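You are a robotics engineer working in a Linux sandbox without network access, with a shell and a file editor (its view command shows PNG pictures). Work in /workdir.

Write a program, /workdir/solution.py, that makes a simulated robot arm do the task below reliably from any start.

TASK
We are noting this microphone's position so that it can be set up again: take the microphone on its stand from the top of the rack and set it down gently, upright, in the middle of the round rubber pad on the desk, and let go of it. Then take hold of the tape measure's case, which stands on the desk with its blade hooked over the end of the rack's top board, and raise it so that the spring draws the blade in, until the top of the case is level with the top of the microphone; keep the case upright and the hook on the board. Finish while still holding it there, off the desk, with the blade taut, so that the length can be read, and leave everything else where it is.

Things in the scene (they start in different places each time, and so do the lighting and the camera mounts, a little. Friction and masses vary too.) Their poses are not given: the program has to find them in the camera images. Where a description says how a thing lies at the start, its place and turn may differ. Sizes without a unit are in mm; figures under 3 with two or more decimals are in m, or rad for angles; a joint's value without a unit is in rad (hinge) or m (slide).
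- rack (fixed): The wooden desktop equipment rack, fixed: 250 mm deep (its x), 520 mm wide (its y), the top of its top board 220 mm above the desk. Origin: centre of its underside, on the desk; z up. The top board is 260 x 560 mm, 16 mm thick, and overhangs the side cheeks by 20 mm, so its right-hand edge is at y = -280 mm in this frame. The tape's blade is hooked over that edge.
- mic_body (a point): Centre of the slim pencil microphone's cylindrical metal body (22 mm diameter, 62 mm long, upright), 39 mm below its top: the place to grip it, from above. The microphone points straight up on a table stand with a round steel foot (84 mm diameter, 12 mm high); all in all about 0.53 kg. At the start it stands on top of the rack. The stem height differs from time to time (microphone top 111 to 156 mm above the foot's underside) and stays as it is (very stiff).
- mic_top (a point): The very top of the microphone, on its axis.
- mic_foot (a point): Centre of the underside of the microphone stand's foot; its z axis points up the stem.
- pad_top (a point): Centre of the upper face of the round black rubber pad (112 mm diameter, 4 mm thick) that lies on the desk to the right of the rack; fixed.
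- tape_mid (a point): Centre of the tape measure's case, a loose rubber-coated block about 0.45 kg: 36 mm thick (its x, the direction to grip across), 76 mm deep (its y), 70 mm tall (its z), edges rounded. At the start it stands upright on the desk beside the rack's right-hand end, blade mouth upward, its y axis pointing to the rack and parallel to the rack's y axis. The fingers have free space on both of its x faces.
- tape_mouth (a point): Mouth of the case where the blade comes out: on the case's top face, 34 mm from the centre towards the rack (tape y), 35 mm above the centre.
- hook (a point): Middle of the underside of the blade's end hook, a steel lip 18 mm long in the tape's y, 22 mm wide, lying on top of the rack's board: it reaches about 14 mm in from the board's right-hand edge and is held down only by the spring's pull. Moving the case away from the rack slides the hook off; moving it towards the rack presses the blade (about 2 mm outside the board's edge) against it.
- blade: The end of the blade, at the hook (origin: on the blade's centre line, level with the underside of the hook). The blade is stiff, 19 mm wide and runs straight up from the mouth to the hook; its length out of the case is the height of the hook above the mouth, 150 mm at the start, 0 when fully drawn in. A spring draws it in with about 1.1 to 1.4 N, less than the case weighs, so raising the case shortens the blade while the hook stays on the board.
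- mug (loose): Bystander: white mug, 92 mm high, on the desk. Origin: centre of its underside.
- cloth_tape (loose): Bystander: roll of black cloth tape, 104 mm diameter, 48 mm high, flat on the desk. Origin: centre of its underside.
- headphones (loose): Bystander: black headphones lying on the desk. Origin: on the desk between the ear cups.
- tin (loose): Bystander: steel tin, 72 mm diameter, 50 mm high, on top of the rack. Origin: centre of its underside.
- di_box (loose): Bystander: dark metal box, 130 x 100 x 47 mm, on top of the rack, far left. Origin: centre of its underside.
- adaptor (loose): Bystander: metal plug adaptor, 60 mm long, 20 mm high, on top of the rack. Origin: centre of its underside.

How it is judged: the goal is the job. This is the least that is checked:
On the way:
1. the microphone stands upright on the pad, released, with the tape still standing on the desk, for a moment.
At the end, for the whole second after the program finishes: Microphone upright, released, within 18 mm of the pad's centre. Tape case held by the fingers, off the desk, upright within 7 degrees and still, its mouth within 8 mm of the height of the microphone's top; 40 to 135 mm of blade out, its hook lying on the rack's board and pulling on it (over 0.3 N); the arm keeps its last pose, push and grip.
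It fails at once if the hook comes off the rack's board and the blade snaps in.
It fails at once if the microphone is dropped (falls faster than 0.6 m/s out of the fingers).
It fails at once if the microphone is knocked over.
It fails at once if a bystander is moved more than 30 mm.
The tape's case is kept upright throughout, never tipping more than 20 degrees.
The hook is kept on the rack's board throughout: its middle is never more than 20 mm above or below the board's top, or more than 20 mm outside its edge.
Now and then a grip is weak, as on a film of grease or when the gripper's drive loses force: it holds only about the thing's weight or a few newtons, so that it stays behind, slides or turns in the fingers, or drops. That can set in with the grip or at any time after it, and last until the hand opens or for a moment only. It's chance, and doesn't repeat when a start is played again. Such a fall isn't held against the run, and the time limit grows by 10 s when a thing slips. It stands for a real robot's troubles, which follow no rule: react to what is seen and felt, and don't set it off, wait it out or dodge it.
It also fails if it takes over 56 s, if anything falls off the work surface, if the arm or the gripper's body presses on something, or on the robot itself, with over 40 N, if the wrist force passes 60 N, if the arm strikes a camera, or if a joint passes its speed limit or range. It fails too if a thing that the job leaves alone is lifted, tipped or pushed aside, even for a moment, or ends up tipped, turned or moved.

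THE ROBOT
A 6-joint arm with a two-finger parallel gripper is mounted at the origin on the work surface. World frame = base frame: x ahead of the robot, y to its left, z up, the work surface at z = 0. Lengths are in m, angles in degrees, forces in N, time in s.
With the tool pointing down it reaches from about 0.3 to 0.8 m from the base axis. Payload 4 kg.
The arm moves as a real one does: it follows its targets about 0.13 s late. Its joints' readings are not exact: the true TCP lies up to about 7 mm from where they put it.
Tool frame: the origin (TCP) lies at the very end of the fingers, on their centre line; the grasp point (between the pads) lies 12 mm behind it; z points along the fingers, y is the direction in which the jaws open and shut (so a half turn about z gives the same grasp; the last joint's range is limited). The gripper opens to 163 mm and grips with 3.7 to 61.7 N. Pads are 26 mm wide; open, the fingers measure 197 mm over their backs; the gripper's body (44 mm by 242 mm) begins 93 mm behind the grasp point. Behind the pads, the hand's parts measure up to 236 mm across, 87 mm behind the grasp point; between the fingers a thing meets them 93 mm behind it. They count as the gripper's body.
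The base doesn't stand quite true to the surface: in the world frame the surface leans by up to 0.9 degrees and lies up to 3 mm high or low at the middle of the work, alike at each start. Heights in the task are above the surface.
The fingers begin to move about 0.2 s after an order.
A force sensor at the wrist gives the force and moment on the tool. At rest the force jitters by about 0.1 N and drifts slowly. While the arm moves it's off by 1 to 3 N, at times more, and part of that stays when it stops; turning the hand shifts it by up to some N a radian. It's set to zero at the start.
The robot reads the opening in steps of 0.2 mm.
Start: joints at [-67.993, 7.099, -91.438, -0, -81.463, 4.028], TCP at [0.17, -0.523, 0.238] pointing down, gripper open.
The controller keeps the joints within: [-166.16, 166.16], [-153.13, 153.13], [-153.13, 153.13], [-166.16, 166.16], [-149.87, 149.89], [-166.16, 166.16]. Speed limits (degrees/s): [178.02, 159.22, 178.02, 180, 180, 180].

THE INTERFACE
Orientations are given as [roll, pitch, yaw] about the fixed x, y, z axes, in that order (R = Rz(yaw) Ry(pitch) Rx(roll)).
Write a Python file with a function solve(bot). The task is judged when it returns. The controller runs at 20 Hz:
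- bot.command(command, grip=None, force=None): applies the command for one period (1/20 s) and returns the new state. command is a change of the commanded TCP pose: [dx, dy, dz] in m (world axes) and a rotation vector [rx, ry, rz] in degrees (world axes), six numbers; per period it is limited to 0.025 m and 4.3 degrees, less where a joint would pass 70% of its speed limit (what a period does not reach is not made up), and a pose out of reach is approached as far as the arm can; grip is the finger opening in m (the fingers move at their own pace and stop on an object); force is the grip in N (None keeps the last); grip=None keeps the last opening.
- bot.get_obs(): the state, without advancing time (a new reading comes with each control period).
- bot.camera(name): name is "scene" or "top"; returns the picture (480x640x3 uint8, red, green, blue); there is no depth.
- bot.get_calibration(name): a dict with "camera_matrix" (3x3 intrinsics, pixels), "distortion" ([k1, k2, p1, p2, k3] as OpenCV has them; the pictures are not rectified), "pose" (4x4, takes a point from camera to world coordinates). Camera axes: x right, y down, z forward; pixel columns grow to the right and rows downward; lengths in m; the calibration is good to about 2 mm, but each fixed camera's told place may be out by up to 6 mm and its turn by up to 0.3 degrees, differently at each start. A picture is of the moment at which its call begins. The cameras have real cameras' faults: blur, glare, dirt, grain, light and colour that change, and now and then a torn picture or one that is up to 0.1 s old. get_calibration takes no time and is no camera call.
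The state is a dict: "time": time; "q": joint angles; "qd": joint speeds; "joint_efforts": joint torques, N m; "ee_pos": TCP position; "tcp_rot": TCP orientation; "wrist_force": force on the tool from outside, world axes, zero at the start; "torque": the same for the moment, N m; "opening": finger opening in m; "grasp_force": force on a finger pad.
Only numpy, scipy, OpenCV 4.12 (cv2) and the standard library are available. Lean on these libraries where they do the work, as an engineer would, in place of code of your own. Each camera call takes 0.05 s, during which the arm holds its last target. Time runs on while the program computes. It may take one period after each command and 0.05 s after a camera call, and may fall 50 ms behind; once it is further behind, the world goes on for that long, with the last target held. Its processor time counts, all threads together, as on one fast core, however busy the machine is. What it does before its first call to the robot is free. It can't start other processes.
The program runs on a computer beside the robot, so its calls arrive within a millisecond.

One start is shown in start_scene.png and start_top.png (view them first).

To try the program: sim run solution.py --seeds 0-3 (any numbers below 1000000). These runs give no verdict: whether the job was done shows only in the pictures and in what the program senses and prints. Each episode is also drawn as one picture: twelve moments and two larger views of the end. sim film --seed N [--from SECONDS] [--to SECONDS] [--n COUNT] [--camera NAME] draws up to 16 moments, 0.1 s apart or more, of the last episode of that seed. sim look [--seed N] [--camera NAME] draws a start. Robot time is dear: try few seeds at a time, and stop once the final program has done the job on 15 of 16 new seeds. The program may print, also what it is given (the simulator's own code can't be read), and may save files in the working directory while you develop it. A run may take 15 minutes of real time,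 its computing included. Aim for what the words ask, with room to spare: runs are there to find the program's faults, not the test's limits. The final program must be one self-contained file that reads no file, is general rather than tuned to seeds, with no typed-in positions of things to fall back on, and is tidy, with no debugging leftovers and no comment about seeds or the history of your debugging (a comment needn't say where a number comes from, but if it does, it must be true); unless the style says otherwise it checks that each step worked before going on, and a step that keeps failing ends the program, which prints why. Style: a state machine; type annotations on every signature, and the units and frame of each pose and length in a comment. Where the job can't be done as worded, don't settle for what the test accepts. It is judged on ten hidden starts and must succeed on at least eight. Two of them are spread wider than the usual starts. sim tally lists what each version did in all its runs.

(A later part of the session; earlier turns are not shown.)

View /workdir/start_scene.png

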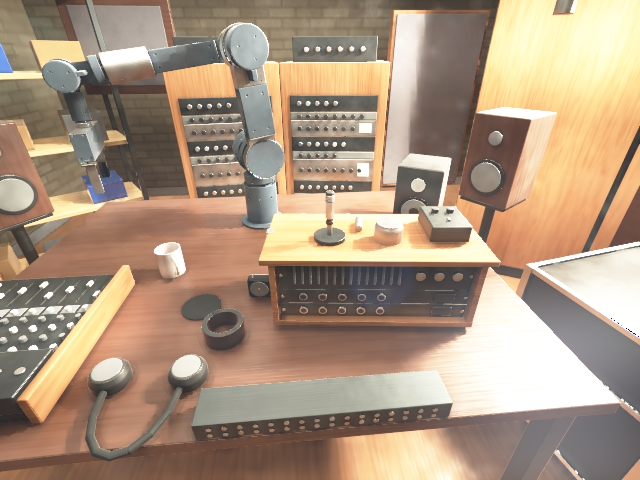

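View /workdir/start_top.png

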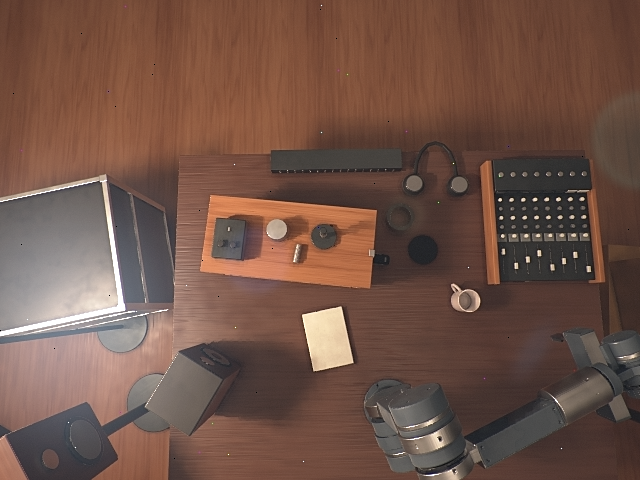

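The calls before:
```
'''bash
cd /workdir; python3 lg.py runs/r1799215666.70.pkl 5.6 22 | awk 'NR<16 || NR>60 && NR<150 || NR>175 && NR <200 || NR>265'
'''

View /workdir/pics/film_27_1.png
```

```text
5.64 [ 0.00  0.00  0.00] [ 544.44  362.07  302.87] [ 0.23  0.61  0.19] [ 0.04 -0.06  0.15] 42.1 48.9 0.0
5.69 [ 0.00  0.00  0.00] [ 544.44  362.07  302.86] [ 0.13  0.47  0.35] [-0.12  0.11  0.13] 40.6 47.4 0.0
5.74 [ 0.00  0.00  0.00] [ 544.44  362.07  302.87] [ 0.10  0.62  0.29] [-0.29 -0.07  0.04] 39.1 45.8 0.0
5.79 [ 0.00  0.00  0.00] [ 544.44  362.07  302.87] [ 0.11  0.50  0.22] [-0.27 -0.04  0.13] 37.6 44.3 0.0
5.84 [ 0.00  0.00  0.00] [ 544.44  362.07  302.86] [ 0.31  0.45  0.33] [-0.04  0.02  0.22] 36.1 42.9 0.0
5.89 [ 0.00  0.00  0.00] [ 544.50  361.98  302.87] [ 0.06 -0.16 -0.05] [-1.98 -0.09  0.14] 34.6 41.4 0.5
5.94 [ 0.52 -4.83  0.00] [ 544.53  361.93  302.89] [ 0.03 -0.28 -0.36] [-1.90  0.22  0.01] 41.4 39.8 0.5
5.99 [ 0.52 -4.83  0.00] [ 544.48  361.85  303.15] [-0.52  0.02 -0.35] [-1.09 -0.15 -0.01] None 38.4 0.4
6.04 [ 0.00  0.00  0.00] [ 544.54  360.46  303.32] [ 0.30  0.67  0.82] [ 0.19 -0.08  0.28] 66.0 36.9 0.0
6.09 [ 0.00  0.00  0.00] [ 544.49  357.73  303.38] [ 0.42  0.97  0.22] [-0.28 -0.05  0.18] None 35.3 0.0
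6.14 [ 0.00  0.00  0.00] [ 544.34  355.25  303.57] [ 0.24  0.76  0.08] [-0.45  0.27  0.15] None 38.7 0.0
6.19 [ 0.00  0.00  0.00] [ 544.43  353.81  303.87] [-0.09  0.86 -0.08] [-0.27  0.28  0.18] None 40.5 0.0
6.24 [ 0.00  0.00  0.00] [ 544.75  353.22  304.08] [-0.09  0.88  0.45] [-0.13  0.04  0.19] None 45.4 0.0
6.29 [ 0.00  0.00  0.00] [ 544.97  352.96  304.05] [ 0.02  0.75 -0.15] [-0.11  0.11  0.31] None 53.6 0.0
6.34 [ 0.00  0.00  0.00] [ 545.08  352.79  304.04] [-0.44  0.87 -0.37] [-0.09  0.13  0.18] None 61.4 0.0
8.64 [ 0.00  0.00  0.00] [ 545.52  352.30  302.80] [ 0.00  0.07  0.31] [-0.18  0.09  0.01] 48.1 54.8 0.0
8.69 [ 0.00  0.00  0.00] [ 545.52  352.30  302.80] [ 0.03  0.05  0.27] [ 0.01  0.17 -0.01] 46.6 53.4 0.0
8.74 [ 0.00  0.00  0.00] [ 545.52  352.30  302.81] [ 0.07  0.05  0.29] [-0.00  0.05 -0.03] 45.1 51.9 0.0
8.79 [ 0.00  0.00  0.00] [ 545.52  352.29  302.81] [ 0.08  0.21  0.27] [-0.12  0.02  0.03] 43.6 50.3 0.0
8.84 [ 0.00  0.00  0.00] [ 545.52  352.29  302.81] [ 0.08  0.10  0.34] [-0.17 -0.06  0.01] 42.1 48.9 0.0
8.89 [ 0.00  0.00  0.00] [ 545.52  352.29  302.81] [ 0.13 -0.04  0.31] [-0.14  0.13 -0.02] 40.6 47.4 0.0
8.94 [ 0.00  0.00  0.00] [ 545.52  352.29  302.82] [-0.06  0.02  0.40] [-0.26  0.11 -0.04] 39.1 45.8 0.0
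8.99 [ 0.00  0.00  0.00] [ 545.52  352.29  302.82] [ 0.06  0.21  0.24] [-0.09  0.10 -0.06] 37.6 44.3 0.0
9.04 [ 0.00  0.00  0.00] [ 545.52  352.29  302.82] [-0.01  0.09  0.26] [ 0.00 -0.03 -0.22] 36.1 42.9 0.0
9.09 [ 0.00  0.00  0.00] [ 545.52  352.29  302.82] [-0.01  0.10  0.28] [-0.03  0.14 -0.14] 34.6 41.4 0.0
9.14 [ 0.00  0.00  0.00] [ 545.52  352.29  302.82] [ 0.12  0.20  0.29] [-0.20  0.24  0.07] 33.1 39.8 0.0
9.19 [ 0.00  0.00  0.00] [ 545.52  352.29  302.82] [ 0.03  0.11  0.31] [-0.12  0.18  0.12] 31.6 38.4 0.0
9.24 [ 0.00  0.00  0.00] [ 545.52  352.29  302.82] [-0.06  0.20  0.26] [-0.19  0.11 -0.03] 30.1 36.9 0.0
9.29 [ 0.00  0.00  0.00] [ 545.55  352.30  302.83] [ 1.59  0.61 -0.02] [ 0.05 -3.21  0.01] 28.6 35.3 0.8
9.34 [ 3.30  0.36  0.00] [ 545.60  352.30  302.87] [ 1.35  0.34 -0.24] [ 0.46 -2.94 -0.22] 35.3 33.8 0.8
9.39 [ 3.30  0.36  0.00] [ 546.08  352.29  303.01] [-0.81  0.03 -0.35] [-0.02  0.50  0.08] None 32.4 0.0
9.44 [ 0.00  0.00  0.00] [ 547.60  352.36  303.36] [-0.75  0.05  0.57] [-0.28  0.49  0.02] 0.0 31.0 0.0
9.49 [ 0.00  0.00  0.00] [ 550.01  352.82  303.58] [-0.05  0.35 -0.45] [ 0.02 -0.12  0.01] 0.0 29.3 0.0
9.54 [ 0.00  0.00  0.00] [ 551.95  353.28  303.26] [ 0.32  0.58  0.41] [ 0.09 -0.29 -0.11] 0.0 32.6 0.0
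9.59 [ 0.00  0.00  0.00] [ 552.75  353.40  302.54] [ 0.17  0.57  0.37] [ 0.11 -0.29 -0.11] 0.0 34.4 0.0
9.64 [ 0.00  0.00  0.00] [ 552.74  353.29  301.99] [-0.04  0.07 -0.48] [-0.08  0.01 -0.05] 0.0 30.8 0.0
9.69 [ 0.00  0.00  0.00] [ 552.57  353.21  302.07] [-3.60 -0.51  3.72] [-1.40  8.45  0.02] 0.0 23.0 1.9
9.74 [ 0.00  0.00  0.00] [ 552.48  353.11  302.00] [ 0.45  1.10 -3.46] [ 0.81 -0.70 -0.02] 0.0 21.4 25.0
9.79 [ 0.00  0.00  0.00] [ 552.48  353.08  301.99] [-0.31  0.05 -2.52] [-0.14  0.27 -0.03] None 21.4 25.0
9.84 [ 0.00  0.00  0.00] [ 552.48  353.08  301.99] [-0.33  0.11 -2.56] [-0.30  0.04 -0.05] None 21.4 25.0
10.04 [ 0.00  0.00  0.00] [ 552.42  353.04  302.45] [ 0.19  0.08 -4.91] [-0.02 -0.02 -0.08] None 21.4 25.0
10.09 [ 0.00  0.00  0.00] [ 552.33  352.98  302.59] [ 0.18  0.26 -4.99] [-0.02 -0.02  0.14] None 21.4 25.0
10.14 [ 0.00  0.00  0.44] [ 552.23  352.91  302.68] [ 0.11 -0.03 -4.86] [-0.20  0.01  0.07] None 21.4 25.0
10.19 [ 0.00  0.00  1.53] [ 552.18  352.87  302.80] [ 0.05  0.41 -4.86] [ 0.06  0.11 -0.03] None 21.4 25.0
10.24 [ 0.00  0.00  2.75] [ 552.18  352.87  302.93] [ 0.19  0.19 -4.91] [-0.09  0.32  0.08] None 21.4 25.0
10.29 [ 0.00  0.00  3.50] [ 551.73  352.54  303.03] [ 1.19 -0.07 -5.69] [ 0.64 -0.50  0.06] None 21.4 25.0
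10.34 [ 0.00  0.00  3.57] [ 550.88  351.92  304.29] [ 0.46 -0.74 -6.12] [-0.59  0.60  0.11] None 21.4 25.0
10.39 [ 0.00  0.00  3.50] [ 550.61  351.73  307.32] [-0.07 -0.28 -6.05] [-0.46  0.56  0.12] None 21.4 25.0
10.44 [ 0.00  0.00  2.75] [ 551.05  352.05  311.72] [-0.28 -0.10 -4.41] [-0.02  0.28  0.04] None 21.4 25.0
10.49 [ 0.00  0.00  1.53] [ 551.73  352.54  316.54] [ 1.08 -0.33 -5.27] [-0.06 -0.15  0.15] None 21.4 25.0
10.54 [ 0.00  0.00  0.44] [ 552.33  352.98  320.76] [-0.21 -0.27 -5.33] [ 0.21  0.06 -0.12] None 21.4 25.0
10.59 [ 0.00  0.00  0.00] [ 552.73  353.27  323.60] [ 0.81  0.25 -4.67] [-0.02 -0.23  0.21] None 21.4 25.0
10.64 [ 0.00  0.00  0.00] [ 552.81  353.33  324.87] [ 0.35 -0.09 -4.93] [ 0.08  0.02  0.06] None 21.4 25.0
10.69 [ 0.00  0.00  0.00] [ 552.60  353.18  324.92] [-0.05 -0.27 -5.47] [-0.17  0.40 -0.24] None 21.4 25.0
10.74 [ 0.00  0.00  0.00] [ 552.44  353.06  324.65] [ 0.20  0.08 -5.26] [-0.04  0.42  0.04] None 21.4 25.0
10.79 [ 0.00  0.00  0.00] [ 552.40  353.03  324.26] [ 0.05  0.34 -5.19] [-0.20  0.03  0.02] None 21.4 25.0
10.84 [ 0.00  0.00  0.00] [ 552.39  353.02  323.88] [-0.01  0.33 -5.18] [-0.07  0.07  0.16] None 21.4 25.0
11.04 [-0.12 -0.76  0.08] [ 552.37  353.01  323.23] [ 0.22  0.09 -5.39] [ 0.06  0.17 -0.03] None 21.4 25.0
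11.09 [-0.46 -2.87  0.29] [ 552.37  353.01  323.23] [ 0.18  0.03 -5.27] [-0.04  0.14  0.20] None 21.4 25.0
11.14 [-0.95 -5.88  0.59] [ 552.21  352.83  322.99] [ 0.59  1.31 -5.29] [ 1.36 -0.50 -0.09] None 21.4 25.0
11.19 [-1.47 -9.16  0.92] [ 551.52  350.97  322.29] [ 0.05  2.59 -4.38] [ 3.16 -0.71 -0.06] None 21.4 25.0
11.24 [ -1.93 -11.99   1.21] [ 550.26  346.16  321.57] [ 0.05  3.36 -4.83] [ 2.69  0.10 -0.02] None 21.4 25.0
11.29 [ -2.22 -13.78   1.39] [ 548.87  338.32  321.38] [-0.02  3.08 -5.42] [ 2.72 -0.56 -0.10] None 21.4 25.0
11.34 [ -2.28 -14.20   1.43] [ 547.04  327.66  322.07] [ 0.18  3.84 -5.31] [ 2.22 -0.63 -0.01] None 21.4 25.0
11.39 [ -2.28 -14.20   1.43] [ 544.79  314.88  323.60] [ 0.76  0.18 -7.22] [ 0.87 -0.24  0.19] None 21.4 25.0
11.44 [ -2.28 -14.20   1.43] [ 542.38  300.96  325.71] [-0.47 -1.04 -6.42] [ 0.44  0.07 -0.01] None 21.4 25.0
11.49 [ -2.28 -14.20   1.43] [ 539.98  286.66  328.04] [ 0.10 -0.19 -6.19] [ 0.05 -0.05  0.39] None 21.4 25.0
11.54 [ -2.28 -14.20   1.43] [ 537.66  272.32  330.28] [-1.64 -1.09 -4.26] [-0.14  0.06  0.08] None 21.4 25.0
11.59 [ -2.28 -14.20   1.42] [ 535.40  258.05  332.24] [-2.03  0.75 -5.24] [-0.04  0.14 -0.01] None 21.4 25.0
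11.64 [ -2.28 -14.20   1.42] [ 533.16  243.83  333.91] [-0.56 -1.18 -4.91] [ 0.00  0.10 -0.03] None 21.4 25.0
11.69 [ -2.28 -14.20   1.42] [ 530.91  229.64  335.36] [-0.97  0.28 -6.63] [-0.02  0.03  0.02] None 21.4 25.0
11.74 [ -2.28 -14.21   1.41] [ 528.65  215.45  336.71] [ 0.59 -1.07 -4.46] [ 0.01  0.22  0.12] None 21.4 25.0
11.79 [ -2.28 -14.21   1.40] [ 526.49  201.32  338.03] [ 1.11  1.16 -5.11] [-0.08  0.20  0.10] None 21.4 25.0
11.84 [ -2.28 -14.21   1.38] [ 524.44  187.24  339.38] [-0.35 -0.01 -3.29] [-0.15  0.19 -0.04] None 21.4 25.0
11.89 [ -2.28 -14.21   1.36] [ 522.50  173.20  340.76] [-0.96  1.91 -3.23] [-0.15  0.08 -0.13] None 21.4 25.0
11.94 [ -2.28 -14.21   1.34] [ 520.67  159.17  342.16] [ 0.97 -0.59 -4.57] [ 0.12  0.16 -0.13] None 21.4 25.0
11.99 [ -2.28 -14.22   1.30] [ 518.68  145.07  343.57] [ 1.50 -1.42 -5.62] [ 0.30 -0.27  0.02] None 21.4 25.0
12.04 [ -2.29 -14.22   1.25] [ 516.38  130.85  344.94] [ 1.33  0.67 -5.38] [-0.06  0.26  0.08] None 21.4 25.0
12.09 [ -2.29 -14.23   1.18] [ 514.08  116.62  346.28] [ 1.68  0.71 -7.43] [-0.03  0.16  0.09] None 21.4 25.0
12.14 [ -2.29 -14.23   1.07] [ 511.84  102.41  347.56] [ 0.74  1.79 -5.84] [ 0.10  0.16 -0.02] None 21.4 25.0
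12.19 [ -2.29 -14.25   0.91] [ 509.60   88.19  348.77] [-1.28  1.44 -3.66] [-0.04  0.15  0.10] None 21.4 25.0
12.24 [ -2.29 -14.26   0.69] [ 507.35   73.97  349.89] [-0.18  0.95 -4.00] [-0.07  0.19 -0.16] None 21.4 25.0
12.29 [ -2.29 -14.27   0.32] [ 505.12   59.73  350.88] [ 0.71 -0.06 -4.78] [ 0.14  0.24 -0.05] None 21.4 25.0
12.34 [ -2.29 -14.27  -0.33] [ 502.90   45.49  351.66] [ 1.54 -0.78 -5.48] [ 0.07  0.22 -0.12] None 21.4 25.0
12.39 [ -2.28 -14.19  -1.48] [ 500.71   31.24  352.11] [ 1.09 -0.53 -4.66] [-0.12  0.24  0.08] None 21.4 25.0
12.44 [ -2.21 -13.73  -3.83] [ 498.40   16.98  352.01] [ 0.95 -0.57 -4.33] [-0.12 -0.35 -0.07] None 21.4 25.0
12.49 [ -1.86 -11.59  -8.22] [ 495.53    2.81  350.90] [-1.96 -0.24 -2.70] [-0.52  1.00 -0.09] None 21.4 25.0
12.54 [ -1.13  -7.05 -12.46] [493.44 -10.67 347.84] [-1.45 -0.71 -1.87] [-1.49  1.21 -0.11] None 21.4 25.0
12.59 [ -0.56  -3.48 -14.00] [492.41 -22.37 341.71] [ 1.05 -0.29 -2.62] [-2.57  0.17  0.06] None 21.4 25.0
12.64 [ -0.28  -1.77 -14.34] [491.46 -31.22 332.00] [ 0.56 -1.91 -2.28] [-2.94 -0.10 -0.19] None 21.4 25.0
12.69 [ -0.15  -0.93 -14.42] [490.29 -36.97 319.35] [-0.98 -1.45 -2.50] [-2.13  0.26  0.04] None 21.4 25.0
12.74 [ -0.08  -0.52 -14.45] [489.12 -40.23 305.00] [-1.25 -2.44 -3.46] [-1.46  0.12  0.10] None 21.4 25.0
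12.79 [ -0.05  -0.29 -14.45] [488.20 -41.90 290.60] [-0.87 -1.57 -4.21] [-0.88  0.53  0.02] None 21.4 25.0
12.84 [ -0.02  -0.15 -14.46] [487.70 -42.67 276.43] [ 0.30  0.52 -4.12] [-0.31  0.48 -0.09] None 21.4 25.0
12.89 [ -0.01  -0.09 -14.46] [487.61 -43.01 262.33] [ 0.99 -0.04 -4.62] [-0.12  0.28  0.05] None 21.4 25.0
12.94 [ -0.01  -0.04 -14.46] [487.70 -43.15 248.13] [ 1.66  1.22 -3.77] [-0.03  0.21  0.06] None 21.4 25.0
12.99 [ -0.00  -0.02 -14.46] [487.83 -43.20 233.78] [ 1.30 -1.52 -4.34] [-0.11  0.15 -0.08] None 21.4 25.0
13.04 [ -0.00  -0.01 -14.46] [487.93 -43.22 219.32] [-0.79  0.43 -3.39] [ 0.07  0.09  0.00] None 21.4 25.0
13.09 [ -0.00  -0.00 -14.03] [487.98 -43.22 204.81] [-0.16  2.66 -5.14] [-0.03  0.17 -0.06] None 21.4 25.0
13.14 [ -0.00  -0.00 -12.21] [487.96 -43.21 190.36] [ 0.34  2.69 -3.84] [ 0.06 -0.08 -0.12] None 21.4 25.0
13.19 [-0.00 -0.00 -9.32] [487.74 -43.21 176.32] [-0.14  1.04 -4.80] [-0.04 -0.18 -0.19] None 21.4 25.0
13.24 [-0.00 -0.00 -5.99] [487.20 -43.20 163.41] [ 1.90  1.01 -6.24] [ 0.16 -0.37  0.00] None 21.4 25.0
13.29 [-0.00 -0.00 -2.92] [486.41 -43.19 152.55] [ 0.84  1.39 -6.88] [ 0.11  0.09 -0.00] None 21.4 25.0
13.34 [-0.00 -0.00 -0.77] [485.69 -43.18 144.51] [ 0.90 -0.47 -7.87] [-0.10  0.40 -0.06] None 21.4 25.0
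14.84 [-0.00 -0.00 -0.75] [488.91 -43.71  97.63] [ 0.24  0.46 -4.66] [ 0.02 -0.19 -0.06] None 21.4 25.0
14.89 [-0.00 -0.00 -0.75] [488.76 -43.71  96.77] [ 0.33  0.05 -4.94] [-0.07  0.03 -0.05] None 21.4 25.0
14.94 [-0.00 -0.00 -0.75] [488.54 -43.71  95.77] [-0.48  0.02 -5.33] [ 0.05  0.19 -0.07] None 21.4 25.0
14.99 [-0.00 -0.00 -0.75] [488.35 -43.71  94.77] [-0.04  0.09 -4.74] [ 0.02  0.24  0.16] None 21.4 25.0
15.04 [-0.00 -0.00 -0.75] [488.23 -43.71  93.84] [ 0.07 -0.05 -5.10] [ 0.01  0.08 -0.06] None 21.4 25.0
15.09 [-0.00 -0.00 -0.75] [488.20 -43.71  93.00] [-0.01 -0.28 -4.80] [-0.16  0.01  0.04] None 21.4 25.0
15.14 [-0.00 -0.00 -0.75] [488.21 -43.71  92.24] [-0.06 -0.31 -4.83] [ 0.10  0.24  0.16] None 21.4 25.0
15.19 [-0.00 -0.00 -0.75] [488.24 -43.71  91.52] [-0.21 -0.20 -5.46] [-0.23  0.26  0.03] None 21.4 25.0
15.24 [-0.00 -0.00 -0.75] [488.27 -43.71  90.81] [ 0.12  0.08 -5.37] [ 0.07 -0.01  0.04] None 21.4 25.0
15.29 [-0.00 -0.00 -0.75] [488.29 -43.70  90.08] [-0.26  0.31 -5.45] [-0.02  0.05  0.01] None 21.4 25.0
15.34 [-0.00 -0.00 -0.75] [488.29 -43.70  89.34] [ 0.08 -0.15 -5.62] [-0.18  0.06  0.10] None 21.4 25.0
15.39 [-0.00 -0.00 -0.75] [488.28 -43.70  88.59] [ 0.28 -0.07 -4.88] [-0.03  0.15  0.07] None 21.4 25.0
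15.44 [-0.00 -0.00 -0.75] [488.27 -43.70  87.83] [ 0.16 -0.10 -4.72] [-0.02  0.06  0.20] None 21.4 25.0
15.49 [-0.00 -0.00 -0.75] [488.26 -43.70  87.07] [ 0.10 -0.09 -5.02] [ 0.19  0.01  0.08] None 21.4 25.0
15.54 [-0.00 -0.00 -0.75] [488.26 -43.71  86.32] [-0.13  0.26 -5.24] [ 0.23  0.11  0.04] None 21.4 25.0
15.59 [-0.00 -0.00 -0.75] [488.26 -43.82  85.58] [-0.28  0.03 -5.35] [ 0.05 -0.00 -0.22] None 21.4 25.0
15.64 [-0.00 -0.00 -0.75] [488.27 -43.84  84.83] [-0.36 -0.11 -5.43] [ 0.09 -0.08  0.12] None 21.4 25.0
15.69 [-0.00 -0.00 -0.75] [488.27 -43.84  84.08] [-0.09  0.25 -5.62] [-0.02  0.24  0.10] None 21.4 25.0
15.74 [-0.00 -0.00 -0.75] [488.27 -43.84  83.33] [-0.18  0.62 -5.54] [ 0.10 -0.08  0.08] None 21.4 25.0
15.79 [-0.00 -0.00 -0.75] [488.39 -43.95  82.72] [-0.26 -2.09  1.40] [-4.72  0.99  0.05] None 21.4 25.0
15.84 [ 0.31 -0.64  2.73] [488.48 -44.20  82.58] [-4.95  1.70 18.85] [ 4.00 10.21 -0.05] None 21.4 25.0
15.89 [ 0.00  0.00  0.00] [488.48 -44.23  82.57] [-4.85  3.02 18.77] [ 6.33  9.93  0.15] None 21.4 25.0
15.94 [ 0.00  0.00  0.00] [488.48 -44.30  82.57] [-4.27  5.45 19.08] [ 11.09   9.04   0.13] None 21.4 25.0
15.99 [ 0.00  0.00  0.00] [488.48 -44.33  82.57] [-4.24  5.97 19.03] [12.43  8.56 -0.11] None 21.4 25.0
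19.34 [-0.00 -0.00 -0.60] [488.56 -44.48 135.35] [ 0.07  0.03 -0.08] [-0.12 -0.02  0.13] None 0.5 0.0
19.39 [-0.00 -0.00 -0.60] [488.56 -44.48 134.75] [ 0.54 -0.42 -0.07] [ 0.02 -0.12  0.16] None 0.5 0.0
19.44 [-0.00 -0.00 -0.60] [488.56 -44.48 134.15] [ 0.36 -0.13  0.04] [ 0.17 -0.08  0.13] None 0.5 0.0
19.49 [-0.00 -0.00 -0.60] [488.56 -44.48 133.55] [ 0.17 -0.17  0.17] [-0.02  0.18  0.18] None 0.5 0.0
19.54 [-0.00 -0.00 -0.60] [488.56 -44.48 132.95] [ 0.04 -0.62 -0.02] [-0.04  0.13 -0.18] None 0.5 0.0
19.59 [-0.00 -0.00 -0.60] [488.56 -44.47 132.35] [ 0.00 -0.34  0.03] [-0.11  0.07 -0.18] None 0.5 0.0
19.64 [-0.00 -0.00 -0.60] [488.57 -44.48 131.75] [-0.45 -0.39  1.32] [ 0.07  0.13 -0.13] None 0.5 0.5
19.69 [-0.00 -0.00 -0.60] [488.65 -44.48 131.48] [-2.29  0.09 13.08] [ 0.62  4.75 -0.00] None 0.5 6.4
19.74 [ 0.26 -0.53  2.57] [488.69 -44.49 131.44] [-3.27  0.21 16.44] [ 1.02  6.95 -0.05] None 0.5 8.0
19.79 [ 0.00  0.04  0.73] [488.69 -44.49 131.44] [-3.15  0.26 16.14] [ 0.91  6.86  0.11] None 0.5 8.0
19.84 [ 0.01  0.17  2.68] [488.69 -44.49 131.44] [-3.23  0.20 16.28] [ 0.88  6.92  0.14] None 0.5 8.0
19.89 [ 0.07  1.07  5.16] [488.53 -44.48 131.50] [  0.67   0.45  10.87] [ 0.58 -1.56 -0.07] None 0.5 5.4
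19.94 [ 0.22  3.24  6.93] [487.71 -44.47 132.17] [ 0.01 -0.05 -1.10] [-0.07 -0.29  0.02] None 0.5 0.0
19.99 [ -0.70  -4.54 -14.00] [486.00 -44.32 134.53] [-1.42 -0.21 -0.51] [ 0.08  0.93 -0.07] None 0.5 0.0
```

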